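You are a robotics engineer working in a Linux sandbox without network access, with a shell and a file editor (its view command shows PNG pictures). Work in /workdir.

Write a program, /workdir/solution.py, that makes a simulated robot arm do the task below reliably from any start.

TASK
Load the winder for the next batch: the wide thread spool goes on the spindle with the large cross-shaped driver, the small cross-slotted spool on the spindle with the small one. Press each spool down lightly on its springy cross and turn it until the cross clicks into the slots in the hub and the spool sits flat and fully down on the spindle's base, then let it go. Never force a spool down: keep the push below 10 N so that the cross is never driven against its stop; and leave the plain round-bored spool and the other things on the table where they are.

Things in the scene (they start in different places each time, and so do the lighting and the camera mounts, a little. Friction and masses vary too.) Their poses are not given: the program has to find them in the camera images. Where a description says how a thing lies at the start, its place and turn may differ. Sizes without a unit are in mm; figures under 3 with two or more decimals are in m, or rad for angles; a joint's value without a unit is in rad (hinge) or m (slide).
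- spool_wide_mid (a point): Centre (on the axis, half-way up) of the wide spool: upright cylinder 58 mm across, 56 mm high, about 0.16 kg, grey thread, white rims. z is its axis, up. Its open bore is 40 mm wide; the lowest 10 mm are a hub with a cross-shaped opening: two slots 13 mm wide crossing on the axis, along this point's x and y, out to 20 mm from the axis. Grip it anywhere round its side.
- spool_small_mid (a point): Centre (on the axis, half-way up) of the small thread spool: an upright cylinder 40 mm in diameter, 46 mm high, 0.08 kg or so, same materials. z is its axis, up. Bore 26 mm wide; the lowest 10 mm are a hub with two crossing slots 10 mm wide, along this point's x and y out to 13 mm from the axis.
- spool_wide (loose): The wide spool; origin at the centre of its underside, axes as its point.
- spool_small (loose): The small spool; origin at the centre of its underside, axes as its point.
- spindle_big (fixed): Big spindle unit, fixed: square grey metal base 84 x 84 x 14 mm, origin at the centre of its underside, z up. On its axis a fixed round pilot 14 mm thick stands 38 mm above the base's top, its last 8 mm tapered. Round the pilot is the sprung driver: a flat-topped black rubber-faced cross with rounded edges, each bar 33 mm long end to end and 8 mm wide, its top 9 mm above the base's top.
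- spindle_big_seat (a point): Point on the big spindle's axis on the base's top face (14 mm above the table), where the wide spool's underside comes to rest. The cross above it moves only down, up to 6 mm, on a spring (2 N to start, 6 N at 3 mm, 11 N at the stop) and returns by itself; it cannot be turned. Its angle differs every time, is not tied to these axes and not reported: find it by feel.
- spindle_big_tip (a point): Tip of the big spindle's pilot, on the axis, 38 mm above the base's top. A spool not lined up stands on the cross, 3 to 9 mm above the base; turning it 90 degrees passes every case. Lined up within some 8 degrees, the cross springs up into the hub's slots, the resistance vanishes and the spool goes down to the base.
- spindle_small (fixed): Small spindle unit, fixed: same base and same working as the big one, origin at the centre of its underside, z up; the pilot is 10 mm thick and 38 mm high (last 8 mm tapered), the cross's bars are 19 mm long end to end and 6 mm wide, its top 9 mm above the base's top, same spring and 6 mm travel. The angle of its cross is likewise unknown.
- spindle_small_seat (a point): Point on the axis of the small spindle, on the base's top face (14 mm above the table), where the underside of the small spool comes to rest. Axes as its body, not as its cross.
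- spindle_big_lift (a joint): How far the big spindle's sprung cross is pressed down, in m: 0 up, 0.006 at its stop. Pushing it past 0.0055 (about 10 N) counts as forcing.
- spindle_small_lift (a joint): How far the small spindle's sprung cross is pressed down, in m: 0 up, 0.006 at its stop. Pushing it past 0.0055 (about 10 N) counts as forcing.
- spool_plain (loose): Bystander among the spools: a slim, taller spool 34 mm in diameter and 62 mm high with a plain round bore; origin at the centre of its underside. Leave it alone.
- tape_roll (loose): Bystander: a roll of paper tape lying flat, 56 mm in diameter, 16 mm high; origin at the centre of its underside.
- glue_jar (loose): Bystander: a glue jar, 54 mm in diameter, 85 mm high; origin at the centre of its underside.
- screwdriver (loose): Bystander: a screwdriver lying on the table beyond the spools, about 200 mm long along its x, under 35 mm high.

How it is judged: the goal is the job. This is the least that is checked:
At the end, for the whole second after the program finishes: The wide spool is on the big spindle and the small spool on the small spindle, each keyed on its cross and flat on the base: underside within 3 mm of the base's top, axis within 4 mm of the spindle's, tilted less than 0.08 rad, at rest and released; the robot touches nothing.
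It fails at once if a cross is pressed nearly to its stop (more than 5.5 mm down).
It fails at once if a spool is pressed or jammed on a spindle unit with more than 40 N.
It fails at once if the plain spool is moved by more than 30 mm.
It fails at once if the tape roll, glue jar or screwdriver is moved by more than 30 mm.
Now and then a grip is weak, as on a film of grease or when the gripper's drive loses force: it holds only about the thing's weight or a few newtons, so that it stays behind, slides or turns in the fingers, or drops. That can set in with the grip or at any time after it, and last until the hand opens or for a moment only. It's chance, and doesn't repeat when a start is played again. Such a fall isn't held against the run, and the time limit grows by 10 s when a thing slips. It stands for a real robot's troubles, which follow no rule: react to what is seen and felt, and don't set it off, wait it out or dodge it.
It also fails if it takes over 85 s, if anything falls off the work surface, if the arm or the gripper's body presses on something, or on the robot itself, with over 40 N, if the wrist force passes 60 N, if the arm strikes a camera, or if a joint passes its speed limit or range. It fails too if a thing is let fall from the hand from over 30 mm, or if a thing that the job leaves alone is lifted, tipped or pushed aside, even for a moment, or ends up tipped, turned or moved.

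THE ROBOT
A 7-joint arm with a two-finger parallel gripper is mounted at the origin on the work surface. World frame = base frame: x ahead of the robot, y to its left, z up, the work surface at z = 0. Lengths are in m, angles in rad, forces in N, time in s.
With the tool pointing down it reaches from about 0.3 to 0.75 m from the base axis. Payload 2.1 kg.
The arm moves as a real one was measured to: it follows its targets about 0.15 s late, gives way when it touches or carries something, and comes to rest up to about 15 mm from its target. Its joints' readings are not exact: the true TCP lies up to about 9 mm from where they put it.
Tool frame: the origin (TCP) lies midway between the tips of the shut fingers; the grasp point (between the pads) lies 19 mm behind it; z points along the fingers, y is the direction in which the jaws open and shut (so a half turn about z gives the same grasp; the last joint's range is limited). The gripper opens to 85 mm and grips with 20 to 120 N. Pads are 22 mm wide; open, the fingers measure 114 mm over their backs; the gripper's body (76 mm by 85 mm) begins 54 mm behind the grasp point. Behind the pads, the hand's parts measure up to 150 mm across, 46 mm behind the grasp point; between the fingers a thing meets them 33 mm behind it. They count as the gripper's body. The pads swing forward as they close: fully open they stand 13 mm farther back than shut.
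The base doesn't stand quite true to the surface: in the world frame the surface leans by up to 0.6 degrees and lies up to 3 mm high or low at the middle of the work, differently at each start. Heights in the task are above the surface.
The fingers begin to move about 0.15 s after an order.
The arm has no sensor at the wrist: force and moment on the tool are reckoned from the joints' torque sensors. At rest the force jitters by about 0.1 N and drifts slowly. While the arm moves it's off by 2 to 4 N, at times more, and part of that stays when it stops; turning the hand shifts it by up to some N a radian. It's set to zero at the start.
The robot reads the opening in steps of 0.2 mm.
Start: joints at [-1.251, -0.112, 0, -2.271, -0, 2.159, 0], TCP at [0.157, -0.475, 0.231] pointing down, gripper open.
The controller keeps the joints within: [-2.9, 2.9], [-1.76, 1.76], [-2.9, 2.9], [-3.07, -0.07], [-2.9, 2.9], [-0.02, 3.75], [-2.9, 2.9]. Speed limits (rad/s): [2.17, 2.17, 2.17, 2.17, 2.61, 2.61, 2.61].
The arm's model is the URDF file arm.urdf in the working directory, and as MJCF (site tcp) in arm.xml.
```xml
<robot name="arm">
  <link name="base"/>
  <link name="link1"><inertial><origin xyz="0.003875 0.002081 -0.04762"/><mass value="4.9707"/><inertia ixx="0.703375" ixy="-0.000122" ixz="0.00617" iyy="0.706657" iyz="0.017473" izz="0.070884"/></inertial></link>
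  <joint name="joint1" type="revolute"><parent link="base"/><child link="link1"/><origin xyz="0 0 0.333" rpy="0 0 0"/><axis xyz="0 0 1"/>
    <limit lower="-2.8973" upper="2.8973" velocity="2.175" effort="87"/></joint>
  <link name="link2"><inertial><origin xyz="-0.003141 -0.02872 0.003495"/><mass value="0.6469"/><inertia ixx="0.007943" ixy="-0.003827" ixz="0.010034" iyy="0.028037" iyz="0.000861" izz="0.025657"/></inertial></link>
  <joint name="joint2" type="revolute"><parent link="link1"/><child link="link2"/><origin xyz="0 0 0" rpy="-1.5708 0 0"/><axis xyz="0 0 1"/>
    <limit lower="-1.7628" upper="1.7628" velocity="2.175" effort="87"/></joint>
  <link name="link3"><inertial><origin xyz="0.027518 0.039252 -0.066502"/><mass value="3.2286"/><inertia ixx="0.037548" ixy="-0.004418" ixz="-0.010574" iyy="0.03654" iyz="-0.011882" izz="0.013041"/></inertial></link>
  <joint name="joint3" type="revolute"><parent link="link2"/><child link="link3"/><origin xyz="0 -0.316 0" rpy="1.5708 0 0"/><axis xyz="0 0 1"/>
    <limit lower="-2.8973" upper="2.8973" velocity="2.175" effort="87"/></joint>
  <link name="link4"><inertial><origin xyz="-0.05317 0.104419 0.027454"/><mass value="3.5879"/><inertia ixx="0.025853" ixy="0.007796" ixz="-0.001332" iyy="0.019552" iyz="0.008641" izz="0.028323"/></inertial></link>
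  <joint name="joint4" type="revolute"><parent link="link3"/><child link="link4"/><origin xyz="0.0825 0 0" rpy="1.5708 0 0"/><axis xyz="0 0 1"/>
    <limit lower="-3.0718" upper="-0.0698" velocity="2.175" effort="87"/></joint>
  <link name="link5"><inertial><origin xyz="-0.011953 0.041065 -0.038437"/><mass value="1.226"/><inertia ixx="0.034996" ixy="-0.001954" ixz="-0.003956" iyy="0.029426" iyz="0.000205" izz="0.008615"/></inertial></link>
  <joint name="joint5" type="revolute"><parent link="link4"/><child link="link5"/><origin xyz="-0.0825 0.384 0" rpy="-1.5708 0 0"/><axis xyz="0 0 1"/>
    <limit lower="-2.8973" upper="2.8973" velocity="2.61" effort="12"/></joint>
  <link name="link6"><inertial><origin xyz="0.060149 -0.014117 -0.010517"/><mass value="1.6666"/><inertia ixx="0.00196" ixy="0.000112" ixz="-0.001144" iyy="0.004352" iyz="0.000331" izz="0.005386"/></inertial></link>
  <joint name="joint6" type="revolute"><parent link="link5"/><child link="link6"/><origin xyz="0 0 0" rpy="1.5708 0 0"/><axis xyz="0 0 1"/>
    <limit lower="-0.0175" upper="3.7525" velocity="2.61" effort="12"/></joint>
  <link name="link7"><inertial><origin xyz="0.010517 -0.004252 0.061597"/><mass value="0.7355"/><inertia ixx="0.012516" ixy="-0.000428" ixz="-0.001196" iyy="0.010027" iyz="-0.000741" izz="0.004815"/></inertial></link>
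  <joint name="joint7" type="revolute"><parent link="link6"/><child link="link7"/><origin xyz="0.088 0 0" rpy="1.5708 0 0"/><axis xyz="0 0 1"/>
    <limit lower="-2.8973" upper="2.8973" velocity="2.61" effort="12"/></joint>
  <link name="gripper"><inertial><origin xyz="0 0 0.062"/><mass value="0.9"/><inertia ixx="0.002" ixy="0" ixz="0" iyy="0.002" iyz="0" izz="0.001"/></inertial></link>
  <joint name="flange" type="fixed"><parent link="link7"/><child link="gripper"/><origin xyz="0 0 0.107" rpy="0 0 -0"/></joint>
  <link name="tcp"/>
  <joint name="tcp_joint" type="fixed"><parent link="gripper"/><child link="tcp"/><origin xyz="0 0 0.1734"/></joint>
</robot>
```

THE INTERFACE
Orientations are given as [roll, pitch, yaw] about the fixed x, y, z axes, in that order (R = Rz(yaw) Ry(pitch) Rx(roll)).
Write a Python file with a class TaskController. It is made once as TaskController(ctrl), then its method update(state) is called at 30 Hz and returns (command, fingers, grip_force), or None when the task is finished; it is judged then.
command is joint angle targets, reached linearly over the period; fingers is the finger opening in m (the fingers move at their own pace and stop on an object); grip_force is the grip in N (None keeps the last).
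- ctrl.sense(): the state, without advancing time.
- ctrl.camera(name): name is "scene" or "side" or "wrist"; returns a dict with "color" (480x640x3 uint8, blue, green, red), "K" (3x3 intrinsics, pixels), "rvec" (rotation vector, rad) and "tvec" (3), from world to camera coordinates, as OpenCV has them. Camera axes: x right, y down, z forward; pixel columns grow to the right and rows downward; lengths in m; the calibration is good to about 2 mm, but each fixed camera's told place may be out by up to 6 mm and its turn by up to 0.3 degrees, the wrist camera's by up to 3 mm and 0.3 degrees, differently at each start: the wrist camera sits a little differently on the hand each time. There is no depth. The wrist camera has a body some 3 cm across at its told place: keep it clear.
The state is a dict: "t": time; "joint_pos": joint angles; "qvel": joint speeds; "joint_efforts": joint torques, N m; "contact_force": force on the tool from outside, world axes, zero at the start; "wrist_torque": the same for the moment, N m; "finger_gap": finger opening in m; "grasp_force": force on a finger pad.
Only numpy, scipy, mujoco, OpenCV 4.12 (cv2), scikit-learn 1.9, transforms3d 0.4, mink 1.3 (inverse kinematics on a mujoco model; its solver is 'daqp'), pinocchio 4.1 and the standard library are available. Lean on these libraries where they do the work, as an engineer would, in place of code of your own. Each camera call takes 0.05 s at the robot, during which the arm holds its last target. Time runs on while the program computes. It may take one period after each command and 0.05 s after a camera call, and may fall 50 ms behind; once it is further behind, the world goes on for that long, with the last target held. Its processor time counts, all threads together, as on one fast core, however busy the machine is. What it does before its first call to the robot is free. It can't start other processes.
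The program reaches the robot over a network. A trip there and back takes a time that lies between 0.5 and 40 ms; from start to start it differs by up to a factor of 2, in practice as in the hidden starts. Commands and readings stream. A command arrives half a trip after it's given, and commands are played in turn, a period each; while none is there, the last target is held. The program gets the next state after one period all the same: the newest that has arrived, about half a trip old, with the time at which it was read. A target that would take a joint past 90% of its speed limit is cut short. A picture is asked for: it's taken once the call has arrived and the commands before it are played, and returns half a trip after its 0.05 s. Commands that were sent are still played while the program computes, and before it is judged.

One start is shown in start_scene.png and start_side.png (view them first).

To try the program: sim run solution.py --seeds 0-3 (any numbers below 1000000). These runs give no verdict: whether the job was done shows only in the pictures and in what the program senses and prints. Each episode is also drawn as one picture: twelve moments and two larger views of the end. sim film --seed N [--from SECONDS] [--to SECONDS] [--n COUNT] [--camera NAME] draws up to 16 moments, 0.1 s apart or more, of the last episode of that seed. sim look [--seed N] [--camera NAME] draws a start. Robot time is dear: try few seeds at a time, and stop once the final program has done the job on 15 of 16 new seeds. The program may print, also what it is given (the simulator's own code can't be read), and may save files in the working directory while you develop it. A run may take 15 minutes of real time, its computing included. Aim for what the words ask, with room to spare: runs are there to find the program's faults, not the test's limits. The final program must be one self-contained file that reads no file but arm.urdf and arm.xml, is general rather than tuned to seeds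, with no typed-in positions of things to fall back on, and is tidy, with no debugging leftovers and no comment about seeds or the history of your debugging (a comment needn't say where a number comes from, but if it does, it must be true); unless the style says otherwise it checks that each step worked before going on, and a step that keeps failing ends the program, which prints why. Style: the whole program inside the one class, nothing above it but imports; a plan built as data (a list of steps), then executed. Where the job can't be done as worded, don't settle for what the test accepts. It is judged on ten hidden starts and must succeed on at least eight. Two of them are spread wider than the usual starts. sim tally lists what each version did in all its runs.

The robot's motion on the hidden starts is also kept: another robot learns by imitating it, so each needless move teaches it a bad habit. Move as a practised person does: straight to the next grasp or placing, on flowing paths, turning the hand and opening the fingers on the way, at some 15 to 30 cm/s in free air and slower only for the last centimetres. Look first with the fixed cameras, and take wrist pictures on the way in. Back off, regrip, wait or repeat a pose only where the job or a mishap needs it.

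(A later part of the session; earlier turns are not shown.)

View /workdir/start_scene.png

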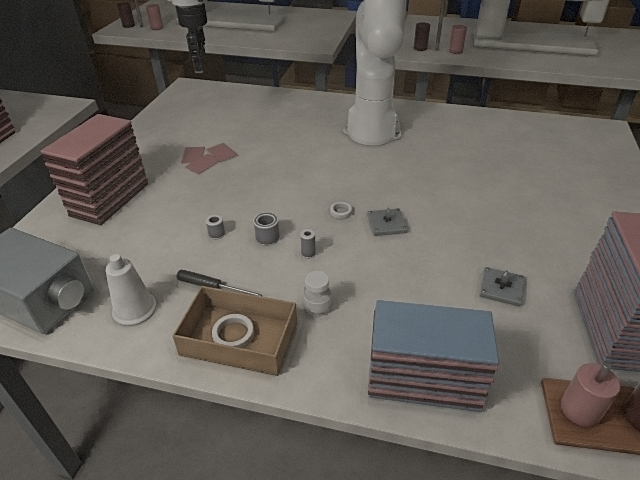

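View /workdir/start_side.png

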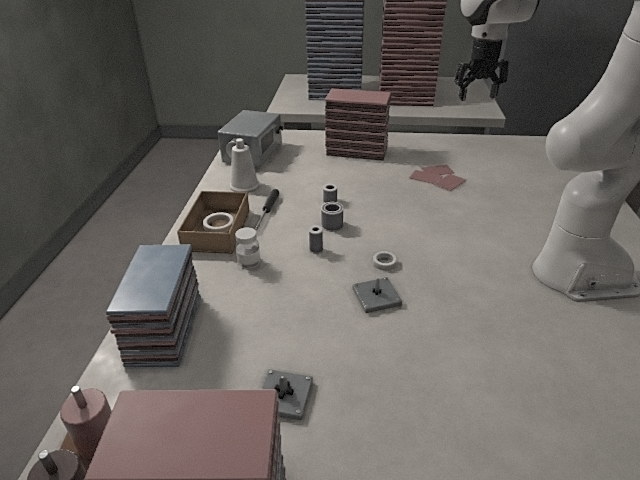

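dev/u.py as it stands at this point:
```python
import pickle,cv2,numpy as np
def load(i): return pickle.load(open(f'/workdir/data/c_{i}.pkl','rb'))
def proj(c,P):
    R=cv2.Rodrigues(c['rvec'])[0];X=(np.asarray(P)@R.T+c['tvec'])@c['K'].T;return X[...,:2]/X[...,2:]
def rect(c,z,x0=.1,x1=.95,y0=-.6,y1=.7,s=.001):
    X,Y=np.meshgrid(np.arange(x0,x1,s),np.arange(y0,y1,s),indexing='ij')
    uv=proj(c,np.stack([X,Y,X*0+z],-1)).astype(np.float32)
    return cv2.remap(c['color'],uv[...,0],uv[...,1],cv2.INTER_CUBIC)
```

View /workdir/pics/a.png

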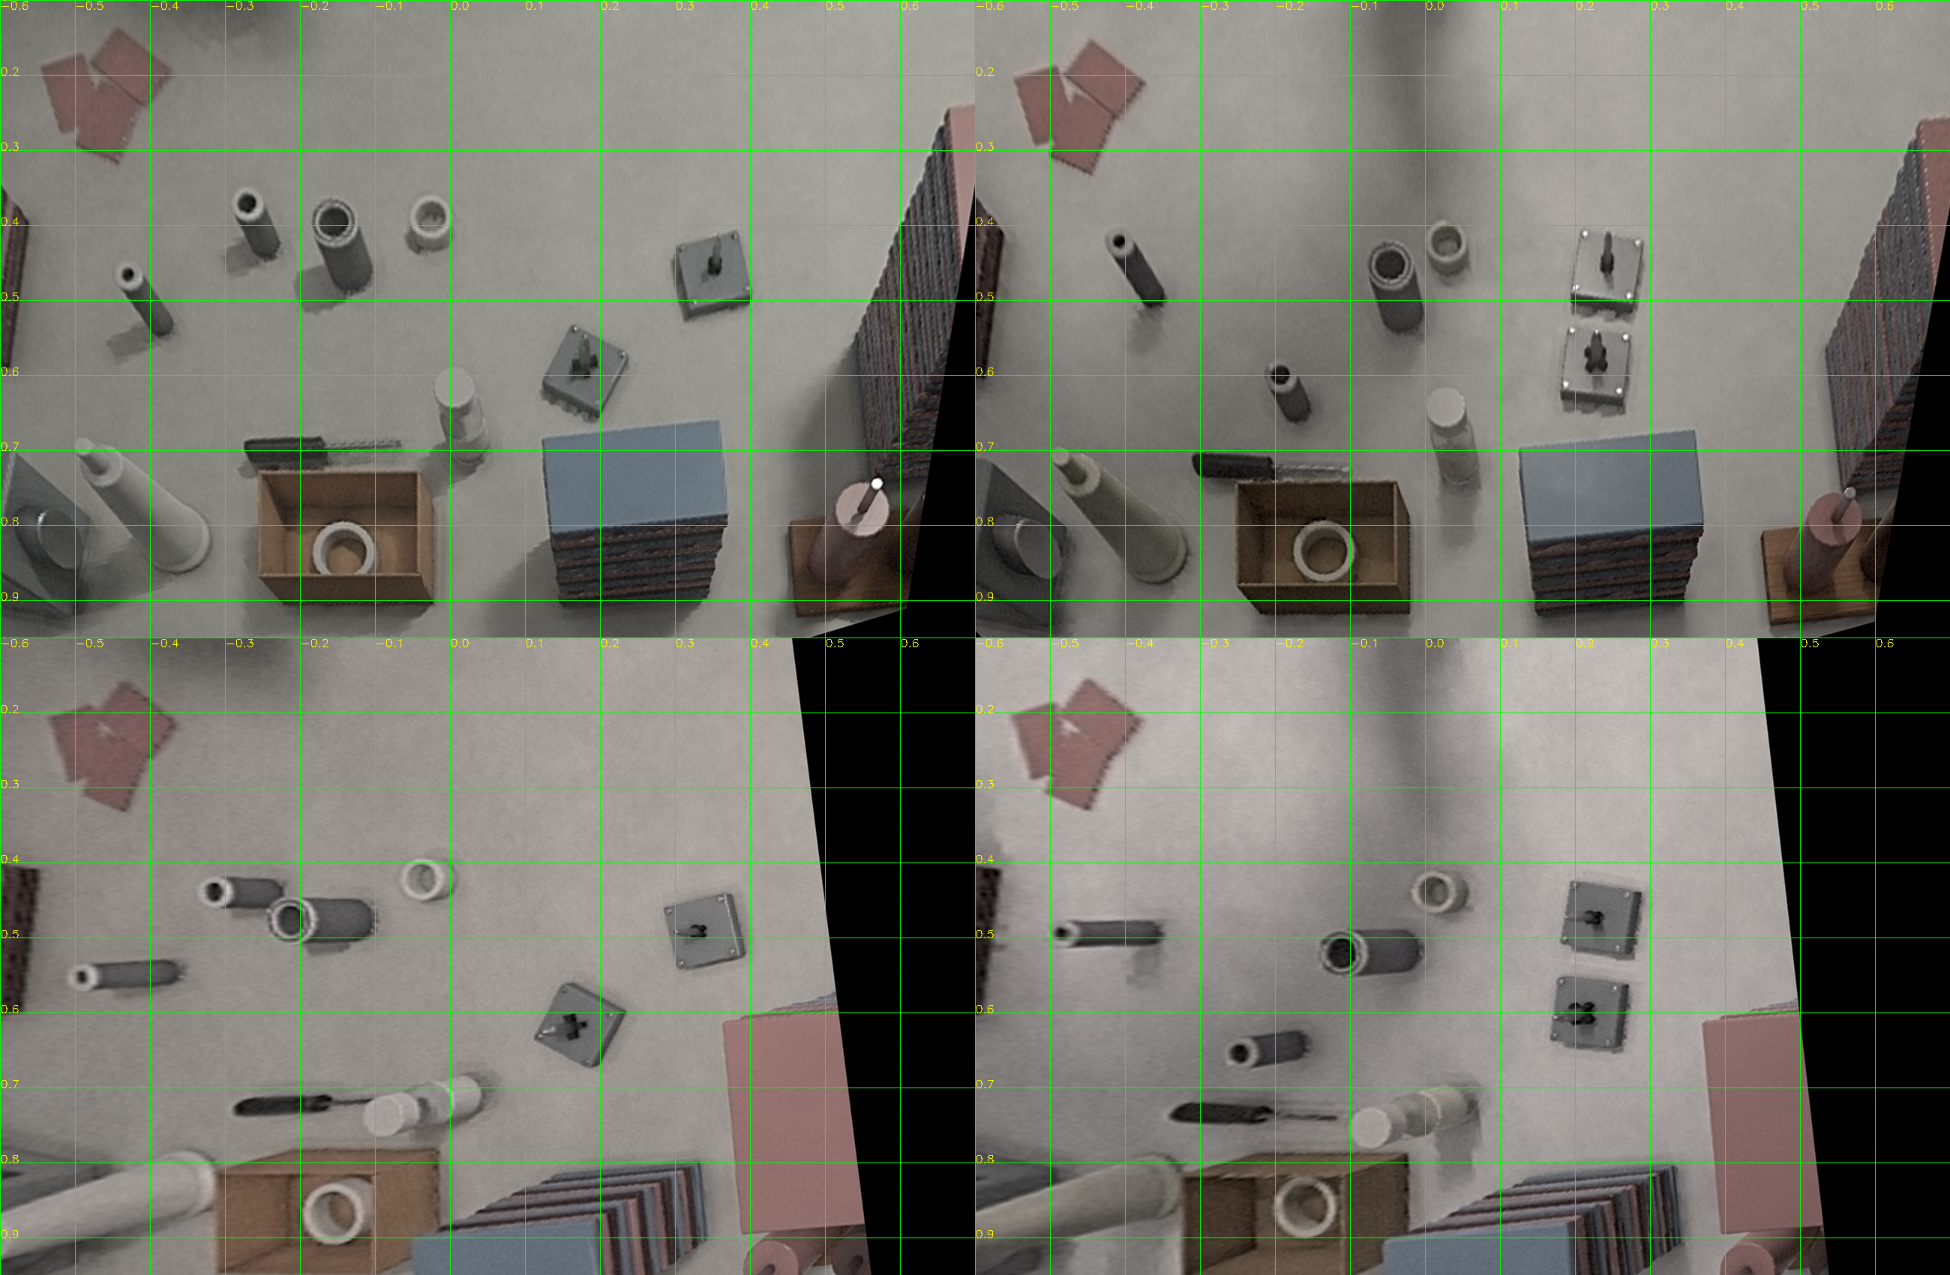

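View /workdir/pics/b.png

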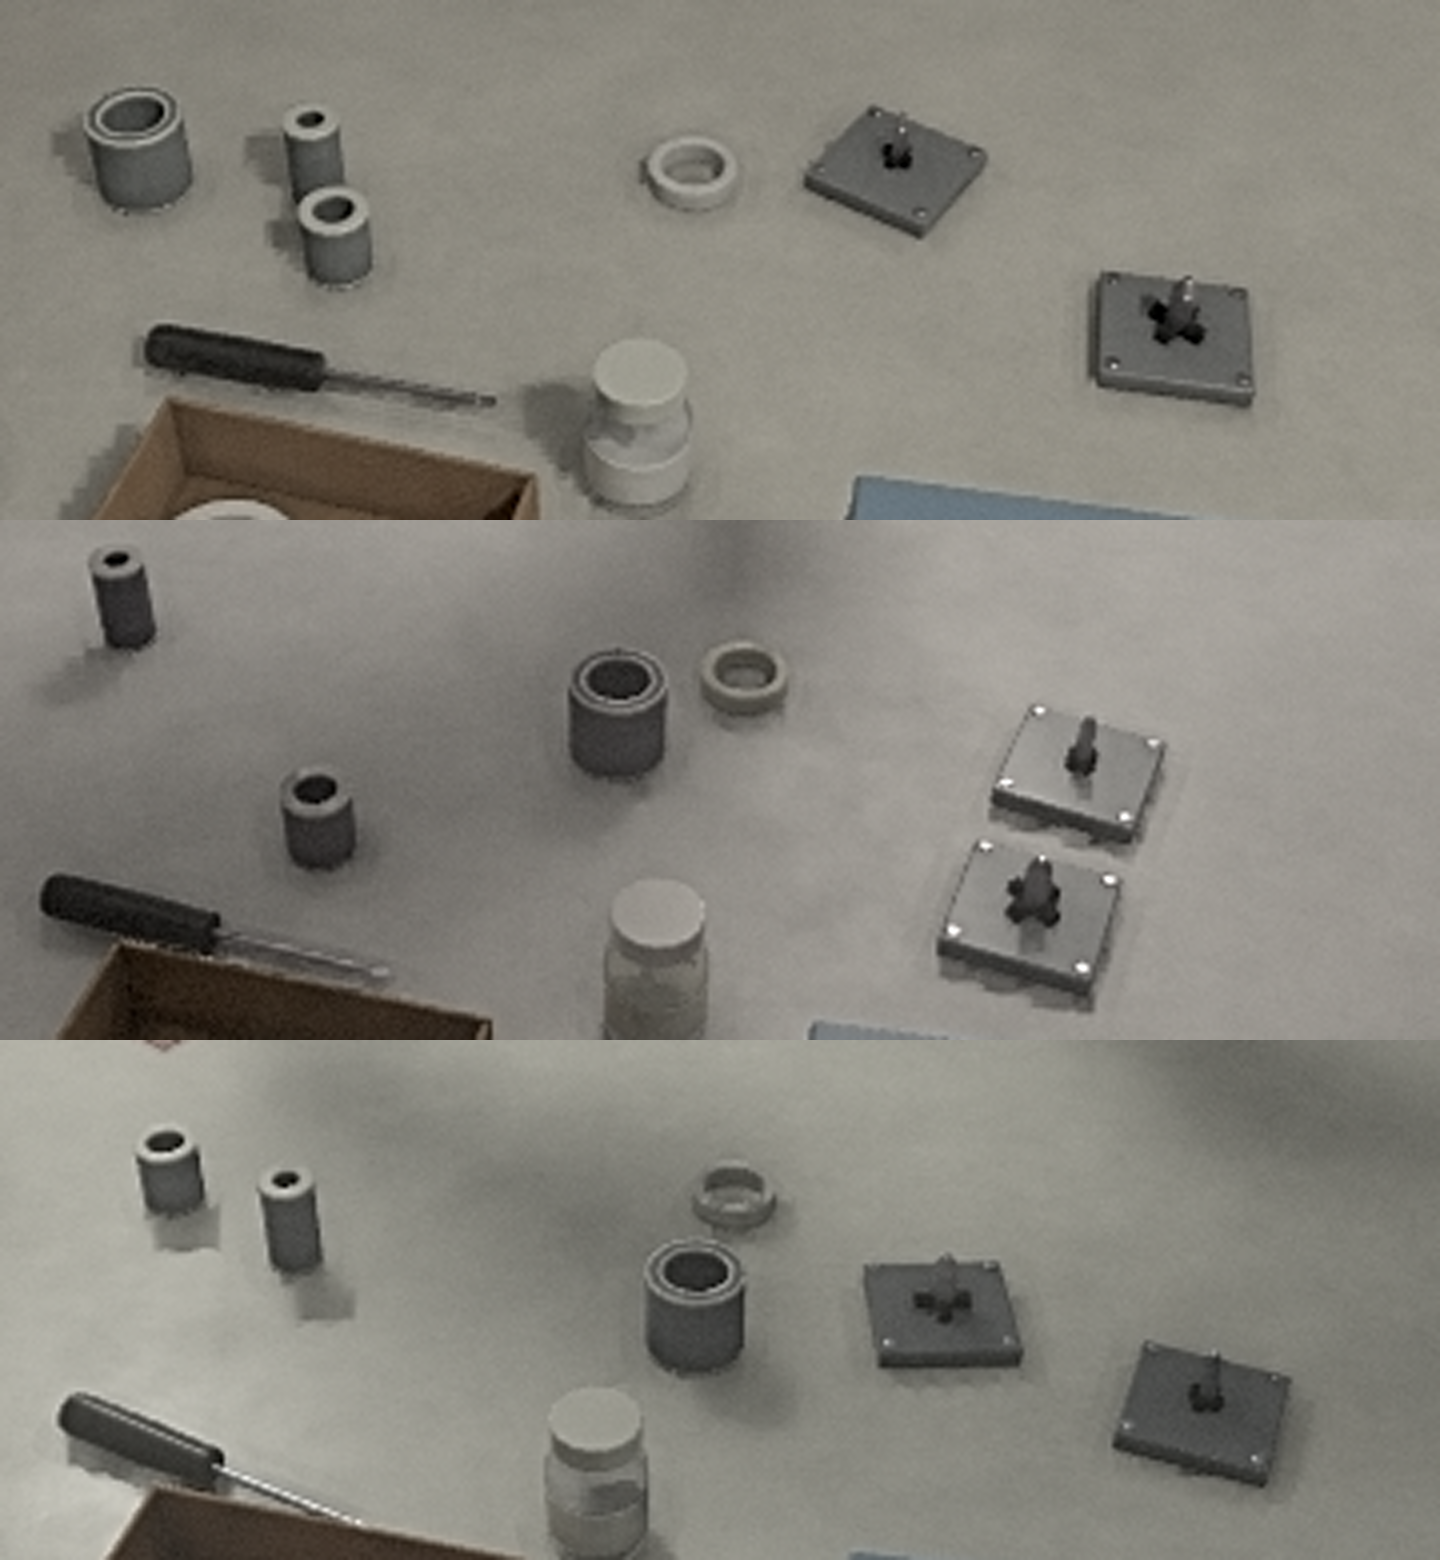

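```bash
cd /workdir/dev; python - <<'E'
from u import *
d=load(0)
def tri(a,b):
    P=[d[c]['K']@np.c_[cv2.Rodrigues(d[c]['rvec'])[0],d[c]['tvec']] for c in('scene','side')]
    X=cv2.triangulatePoints(P[0],P[1],np.array(a,float),np.array(b,float));return (X[:3]/X[3]).ravel().round(3)
print('pink',tri((615,232),(273,393)),'blue',tri((490,326),(163,310)),tri((372,312),(192,243)),'red',tri((143,116),(402,106)),'jar',tri((329,274),(260,241)),'cone',tri((120,254),(247,143)))
ims=[]
for i in range(12):
    d=load(i);ims.append(np.vstack([cv2.resize(rect(d[c],.085,.58,.82,-.1,.14),None,fx=1.3,fy=1.3) for c in('scene','side')]))
cv2.imwrite('../pics/a.png',np.vstack([np.hstack(ims[:6]),np.hstack(ims[6:])]))
E
```

View /workdir/pics/a.png

```text
pink [0.565 0.535 0.222] blue [0.791 0.337 0.146] [0.814 0.137 0.139] red [ 0.399 -0.555  0.2  ] jar [0.702 0.03  0.086] cone [ 0.825 -0.358  0.145]
```

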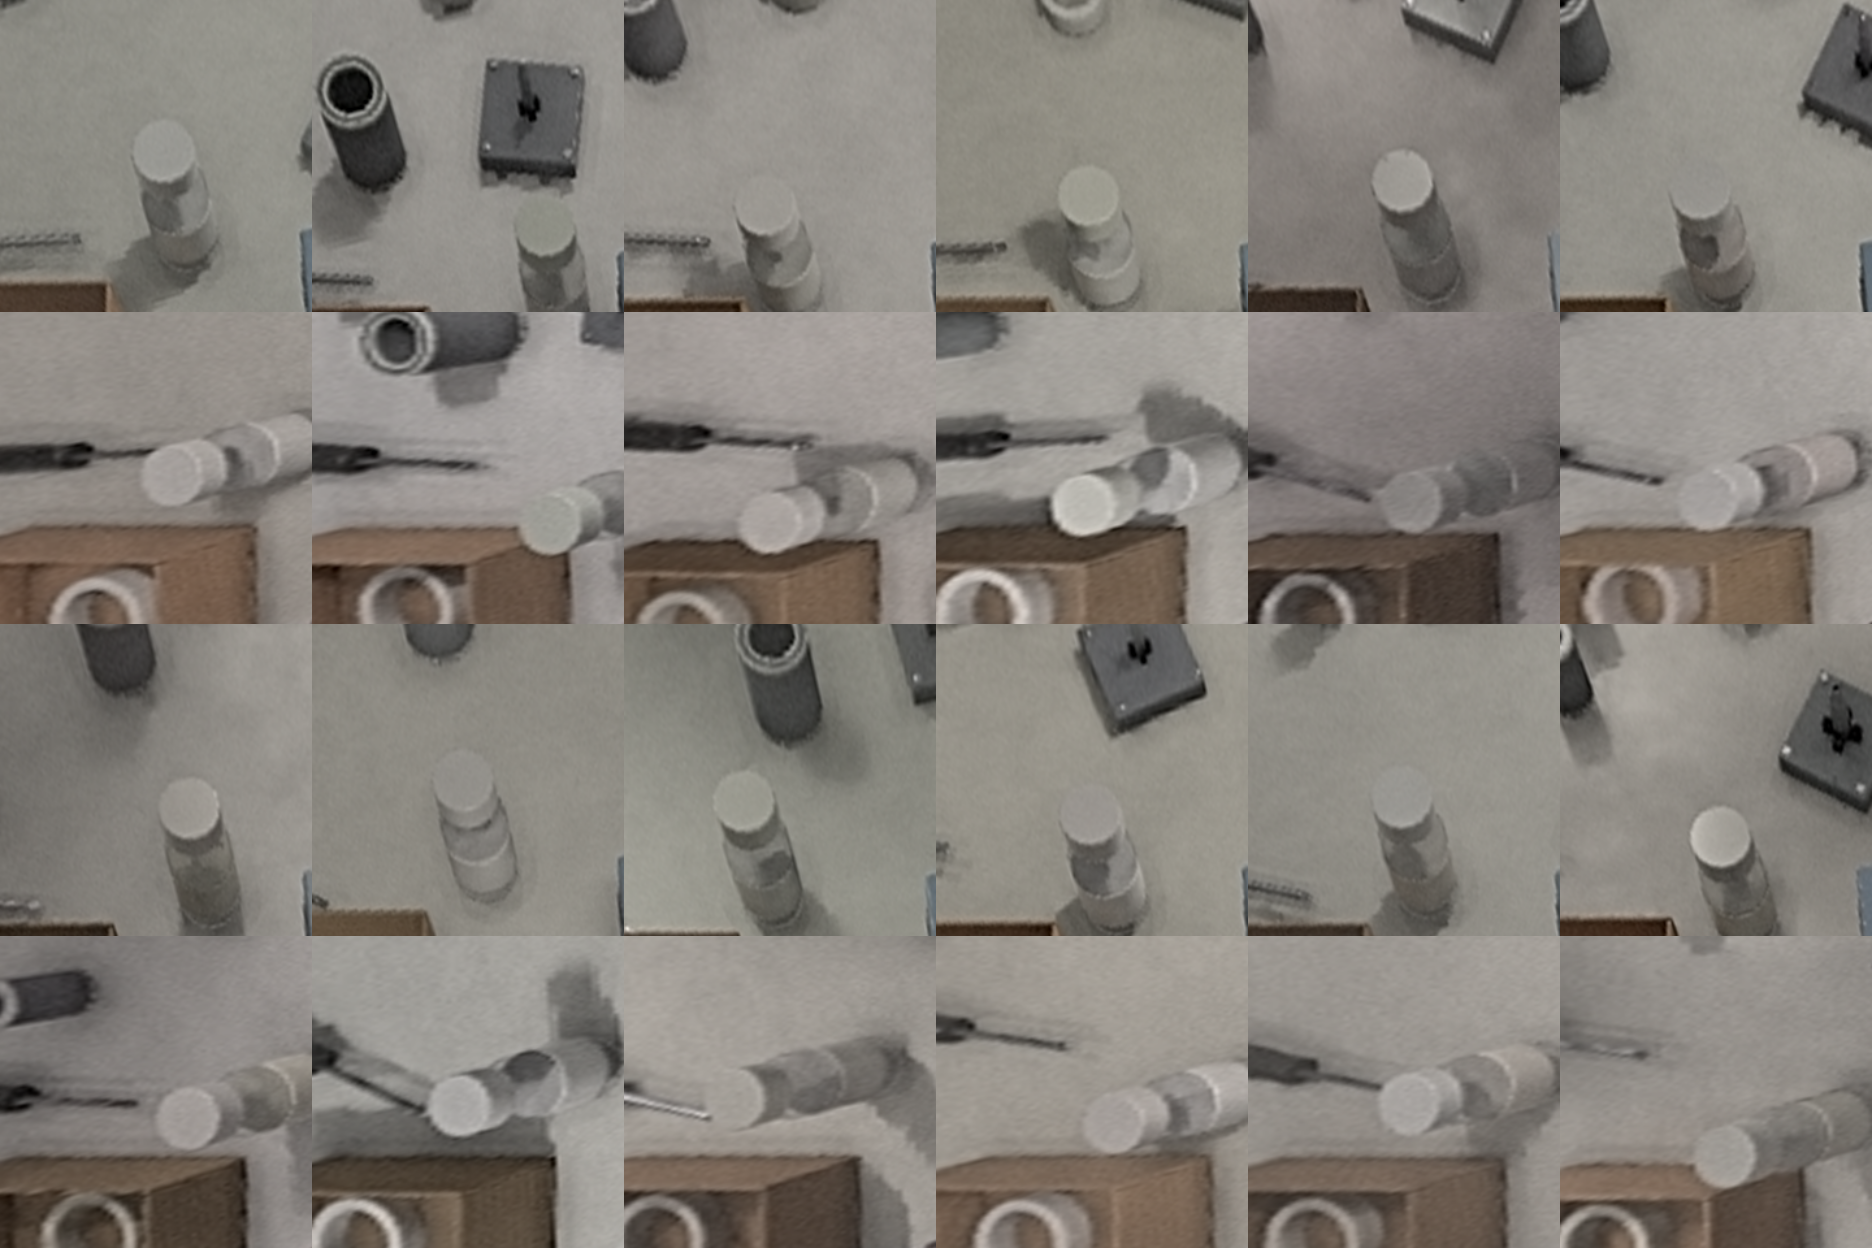

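```bash
cd /workdir/dev; cat > coarse.py <<'E'
from u import *
import time
S=.002
xs=np.arange(.2,.84,S);ys=np.arange(-.58,.6,S)
def plan(c,z):
    R=cv2.Rodrigues(c['rvec'])[0]
    H=c['K']@np.c_[R[:,1]*S,R[:,0]*S,R@[xs[0],ys[0],z]+c['tvec']]
    return cv2.warpPerspective(c['log'],H,(len(ys),len(xs)),flags=cv2.INTER_LINEAR|cv2.WARP_INVERSE_MAP,borderMode=cv2.BORDER_REPLICATE)
def grad(im,soft):
    gx=cv2.Sobel(im,-1,0,1)/8;gy=cv2.Sobel(im,-1,1,0)/8
    n=1/np.sqrt(gx*gx+gy*gy+soft**2);return gx*n,gy*n
def corr(a,k): return cv2.filter2D(a,-1,k.astype(np.float32))
def ring(r):
    n=int(r/S)+3;X,Y=np.mgrid[-n:n+1,-n:n+1]*S;d=np.hypot(X,Y)+1e-9;w=np.exp(-.5*((d-r)/.0012)**2);w/=w.sum();return w,X/d,Y/d
def spool(c,R,h,rb):
    im=plan(c,h);gx,gy=grad(im,.08)
    w,nx,ny=ring(rb);s=corr(gx,w*nx)+corr(gy,w*ny)
    w,nx,ny=ring(R);s2=-corr(gx,w*nx)-corr(gy,w*ny)
    return .65*s+.35*s2
def jar(c):
    gx,gy=grad(plan(c,.085),.015);w,nx,ny=ring(.024)
    return corr(gx*gx-gy*gy,w*(nx*nx-ny*ny))+corr(2*gx*gy,w*2*nx*ny)
def base(c):
    gx,gy=grad(plan(c,.014),.04);a,b=gx*gx-gy*gy,2*gx*gy
    X,Y=np.mgrid[-32:33,-32:33]*S;out=[]
    for t in np.arange(12)*np.pi/24:
        u=X*np.cos(t)+Y*np.sin(t);v=-X*np.sin(t)+Y*np.cos(t)
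        w=np.exp(-.5*((np.maximum(abs(u),abs(v))-.042)/.0015)**2);w*=np.sign(abs(u)-abs(v))/w.sum()
        out.append(corr(a*np.float32(np.cos(2*t))+b*np.float32(np.sin(2*t)),w))
    return np.array(out)
def fuse(ms,n=1,sep=.04):
    k=cv2.getStructuringElement(cv2.MORPH_ELLIPSE,(11,11))
    t=sum(cv2.dilate(m,k) for m in ms)/2;out=[]
    for _ in range(n):
        i,j=np.unravel_index(t.argmax(),t.shape);ps=[]
        for m in ms:
            w=m[max(i-5,0):i+6,max(j-5,0):j+6];a,b=np.unravel_index(w.argmax(),w.shape);ps.append((xs[max(i-5,0)+a],ys[max(j-5,0)+b],w.max()))
        out.append(np.round(ps,3).ravel().tolist()+[round(float(t.max()),2)]);cv2.circle(t,(int(j),int(i)),int(sep/S),-1,-1)
    return out
if __name__=='__main__':
  cv2.setNumThreads(1)
  for i in range(12):
    d=load(i);cs=[d['scene'],d['side']];t=time.time()
    for c in cs:c['log']=np.log(cv2.cvtColor(c['color'],cv2.COLOR_BGR2GRAY).astype(np.float32)+8)
    print(i)
    for n,a in dict(wide=(.029,.056,.02),small=(.02,.046,.012),plain=(.017,.062,.008)).items(): print(' ',n,*fuse([spool(c,*a) for c in cs],2))
    print('  jar',*fuse([jar(c) for c in cs],2))
    print('  base',*fuse([base(c).max(0) for c in cs],3,.09),time.time()-t)
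E
python coarse.py
```

```text
0
  wide [0.464, -0.126, 0.455, 0.474, -0.118, 0.543, 0.5] [0.456, -0.01, 0.63, 0.458, 0.008, 0.081, 0.36]
  small [0.428, -0.244, 0.847, 0.44, -0.234, 0.806, 0.83] [0.544, -0.384, 0.321, 0.548, -0.4, 0.409, 0.36]
  plain [0.536, -0.382, 0.802, 0.546, -0.366, 0.786, 0.79] [0.702, 0.034, 0.416, 0.698, 0.048, 0.444, 0.43]
  jar [0.696, 0.026, 0.73, 0.706, 0.032, 0.651, 0.69] [0.492, -0.002, 0.822, 0.472, -0.006, 0.506, 0.66]
  base [0.476, 0.35, 0.683, 0.49, 0.346, 0.682, 0.68] [0.602, 0.18, 0.605, 0.614, 0.182, 0.676, 0.64] [0.832, -0.058, 0.259, 0.816, -0.038, 0.386, 0.29] 0.507143497467041
1
  wide [0.62, -0.076, 0.395, 0.604, -0.076, 0.538, 0.47] [0.454, -0.538, 0.259, 0.46, -0.548, 0.381, 0.32]
  small [0.566, -0.172, 0.745, 0.556, -0.172, 0.709, 0.73] [0.58, -0.568, 0.377, 0.592, -0.572, 0.394, 0.39]
  plain [0.524, -0.368, 0.772, 0.514, -0.37, 0.729, 0.75] [0.458, -0.562, 0.429, 0.466, -0.544, 0.506, 0.47]
  jar [0.752, 0.078, 0.564, 0.74, 0.084, 0.522, 0.54] [0.654, -0.068, 0.818, 0.642, -0.07, 0.162, 0.49]
  base [0.59, 0.056, 0.667, 0.58, 0.058, 0.644, 0.66] [0.586, 0.3, 0.616, 0.578, 0.302, 0.642, 0.63] [0.83, -0.056, 0.227, 0.838, -0.038, 0.48, 0.35] 0.4749629497528076
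2
  wide [0.53, -0.104, 0.507, 0.534, -0.1, 0.436, 0.47] [0.598, -0.542, 0.268, 0.592, -0.544, 0.343, 0.31]
  small [0.446, -0.09, 0.804, 0.448, -0.082, 0.736, 0.77] [0.596, -0.56, 0.409, 0.602, -0.572, 0.325, 0.37]
  plain [0.492, -0.318, 0.776, 0.492, -0.31, 0.731, 0.75] [0.546, -0.566, 0.373, 0.566, -0.56, 0.536, 0.44]
  jar [0.736, 0.01, 0.422, 0.742, 0.014, 0.74, 0.58] [0.536, -0.066, 0.354, 0.526, -0.052, 0.772, 0.56]
  base [0.484, 0.214, 0.678, 0.49, 0.216, 0.707, 0.69] [0.504, 0.428, 0.595, 0.512, 0.428, 0.627, 0.61] [0.834, -0.162, 0.427, 0.814, -0.152, 0.2, 0.31] 0.4707472324371338
3
  wide [0.584, -0.334, 0.476, 0.574, -0.34, 0.528, 0.5] [0.584, -0.568, 0.35, 0.582, -0.576, 0.435, 0.39]
  small [0.618, -0.196, 0.904, 0.614, -0.2, 0.784, 0.84] [0.442, -0.55, 0.368, 0.446, -0.536, 0.379, 0.37]
  plain [0.564, -0.23, 0.812, 0.556, -0.234, 0.904, 0.86] [0.482, -0.51, 0.425, 0.47, -0.526, 0.53, 0.48]
  jar [0.73, 0.018, 0.766, 0.728, 0.014, 0.87, 0.82] [0.484, 0.066, 0.095, 0.478, 0.084, 0.848, 0.47]
  base [0.554, 0.28, 0.666, 0.548, 0.282, 0.599, 0.63] [0.454, 0.106, 0.591, 0.446, 0.108, 0.629, 0.61] [0.784, 0.178, 0.393, 0.784, 0.158, 0.252, 0.32] 0.4511537551879883
4
  wide [0.454, -0.306, 0.366, 0.462, -0.3, 0.537, 0.45] [0.488, -0.036, 0.617, 0.476, -0.03, 0.073, 0.35]
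  small [0.416, -0.226, 0.794, 0.432, -0.218, 0.842, 0.82] [0.834, 0.322, 0.286, 0.822, 0.308, 0.374, 0.33]
  plain [0.516, -0.142, 0.646, 0.528, -0.134, 0.638, 0.64] [0.44, -0.212, 0.352, 0.434, -0.192, 0.636, 0.49]
  jar [0.718, 0.018, 0.805, 0.726, 0.026, 0.673, 0.74] [0.528, -0.024, 0.728, 0.516, -0.018, 0.241, 0.48]
  base [0.482, 0.052, 0.492, 0.494, 0.056, 0.593, 0.54] [0.616, 0.266, 0.522, 0.626, 0.27, 0.524, 0.52] [0.832, -0.082, 0.475, 0.822, -0.1, 0.192, 0.33] 0.4490528106689453
5
  wide [0.536, -0.112, 0.452, 0.534, -0.104, 0.485, 0.47] [0.496, 0.052, 0.571, 0.484, 0.05, 0.051, 0.31]
  small [0.406, -0.404, 0.832, 0.406, -0.388, 0.738, 0.78] [0.6, -0.25, 0.389, 0.59, -0.266, 0.375, 0.38]
  plain [0.592, -0.246, 0.757, 0.588, -0.236, 0.688, 0.72] [0.576, -0.518, 0.283, 0.562, -0.5, 0.576, 0.43]
  jar [0.576, -0.104, 0.785, 0.568, -0.114, 0.288, 0.54] [0.786, -0.04, 0.223, 0.804, -0.044, 0.699, 0.46]
  base [0.558, 0.132, 0.694, 0.558, 0.136, 0.633, 0.66] [0.344, 0.396, 0.602, 0.35, 0.398, 0.679, 0.64] [0.838, -0.15, 0.345, 0.82, -0.138, 0.416, 0.37] 0.4436149597167969
6
  wide [0.518, -0.03, 0.379, 0.514, -0.026, 0.444, 0.41] [0.488, 0.04, 0.618, 0.506, 0.05, 0.143, 0.38]
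  small [0.644, -0.17, 0.712, 0.642, -0.172, 0.771, 0.74] [0.474, -0.378, 0.378, 0.49, -0.396, 0.451, 0.41]
  plain [0.496, -0.36, 0.642, 0.492, -0.362, 0.651, 0.65] [0.524, -0.528, 0.354, 0.512, -0.514, 0.535, 0.44]
  jar [0.722, 0.046, 0.741, 0.72, 0.044, 0.858, 0.8] [0.526, 0.04, 0.641, 0.514, 0.02, 0.753, 0.66]
  base [0.472, 0.244, 0.539, 0.472, 0.242, 0.674, 0.61] [0.596, 0.23, 0.555, 0.594, 0.228, 0.63, 0.59] [0.834, -0.058, 0.312, 0.822, -0.044, 0.481, 0.4] 0.43536972999572754
7
  wide [0.494, -0.022, 0.432, 0.506, -0.026, 0.388, 0.41] [0.602, -0.574, 0.389, 0.588, -0.564, 0.316, 0.35]
  small [0.576, -0.28, 0.782, 0.586, -0.28, 0.747, 0.76] [0.602, -0.576, 0.464, 0.596, -0.574, 0.318, 0.39]
  plain [0.51, -0.2, 0.716, 0.518, -0.202, 0.78, 0.75] [0.594, -0.27, 0.475, 0.582, -0.252, 0.625, 0.53]
  jar [0.7, 0.016, 0.488, 0.71, 0.014, 0.799, 0.64] [0.482, 0.04, 0.588, 0.496, 0.02, 0.807, 0.63]
  base [0.498, 0.254, 0.546, 0.51, 0.25, 0.607, 0.58] [0.57, 0.426, 0.664, 0.58, 0.42, 0.489, 0.58] [0.834, -0.056, 0.244, 0.824, -0.044, 0.469, 0.36] 0.43685388565063477
8
  wide [0.554, 0.004, 0.368, 0.536, 0.0, 0.355, 0.36] [0.41, 0.02, 0.019, 0.406, 0.04, 0.6, 0.31]
  small [0.498, -0.354, 0.759, 0.488, -0.368, 0.759, 0.76] [0.8, -0.42, 0.292, 0.792, -0.404, 0.362, 0.33]
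  plain [0.538, -0.254, 0.795, 0.526, -0.266, 0.727, 0.76] [0.496, -0.504, 0.365, 0.492, -0.522, 0.483, 0.42]
  jar [0.528, 0.022, 0.493, 0.538, 0.042, 0.78, 0.63] [0.716, -0.008, 0.708, 0.706, -0.014, 0.424, 0.57]
  base [0.498, 0.14, 0.672, 0.486, 0.136, 0.638, 0.65] [0.546, 0.296, 0.693, 0.532, 0.29, 0.594, 0.64] [0.8, -0.066, 0.215, 0.818, -0.05, 0.488, 0.34] 0.4380965232849121
9
  wide [0.44, -0.08, 0.476, 0.44, -0.068, 0.416, 0.45] [0.478, 0.02, 0.612, 0.458, 0.01, 0.107, 0.35]
  small [0.578, -0.286, 0.831, 0.58, -0.268, 0.826, 0.83] [0.562, -0.356, 0.391, 0.556, -0.364, 0.353, 0.37]
  plain [0.554, -0.352, 0.807, 0.556, -0.334, 0.719, 0.76] [0.498, 0.424, 0.545, 0.49, 0.444, 0.262, 0.4]
  jar [0.726, 0.02, 0.451, 0.722, 0.038, 0.579, 0.52] [0.836, -0.034, 0.388, 0.816, -0.034, 0.629, 0.51]
  base [0.446, 0.422, 0.724, 0.448, 0.432, 0.674, 0.7] [0.522, 0.042, 0.68, 0.526, 0.056, 0.639, 0.66] [0.438, -0.072, 0.363, 0.456, -0.078, 0.235, 0.3] 0.44359803199768066
10
  wide [0.562, -0.374, 0.432, 0.554, -0.368, 0.502, 0.47] [0.494, 0.042, 0.57, 0.476, 0.052, 0.061, 0.31]
  small [0.51, -0.174, 0.836, 0.508, -0.17, 0.784, 0.81] [0.446, -0.072, 0.358, 0.464, -0.086, 0.404, 0.36]
  plain [0.468, -0.066, 0.808, 0.466, -0.064, 0.822, 0.82] [0.476, -0.508, 0.428, 0.474, -0.49, 0.373, 0.4]
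  jar [0.712, 0.018, 0.504, 0.708, 0.024, 0.713, 0.61] [0.53, 0.05, 0.755, 0.514, 0.06, 0.155, 0.45]
  base [0.492, 0.322, 0.646, 0.49, 0.322, 0.65, 0.65] [0.65, 0.196, 0.574, 0.646, 0.2, 0.528, 0.55] [0.824, -0.256, 0.175, 0.828, -0.238, 0.38, 0.28] 0.45201778411865234
11
  wide [0.416, -0.41, 0.431, 0.414, -0.412, 0.485, 0.46] [0.504, 0.028, 0.558, 0.494, 0.042, 0.061, 0.31]
  small [0.546, -0.128, 0.833, 0.552, -0.126, 0.827, 0.83] [0.47, -0.128, 0.269, 0.468, -0.142, 0.458, 0.36]
  plain [0.464, -0.122, 0.796, 0.468, -0.118, 0.791, 0.79] [0.536, -0.104, 0.325, 0.55, -0.1, 0.628, 0.48]
  jar [0.744, 0.022, 0.784, 0.75, 0.026, 0.773, 0.78] [0.448, -0.396, 0.678, 0.446, -0.414, 0.421, 0.55]
  base [0.44, 0.196, 0.632, 0.444, 0.202, 0.613, 0.62] [0.596, 0.108, 0.648, 0.6, 0.112, 0.587, 0.62] [0.838, -0.086, 0.557, 0.828, -0.098, 0.084, 0.32] 0.4567546844482422
```

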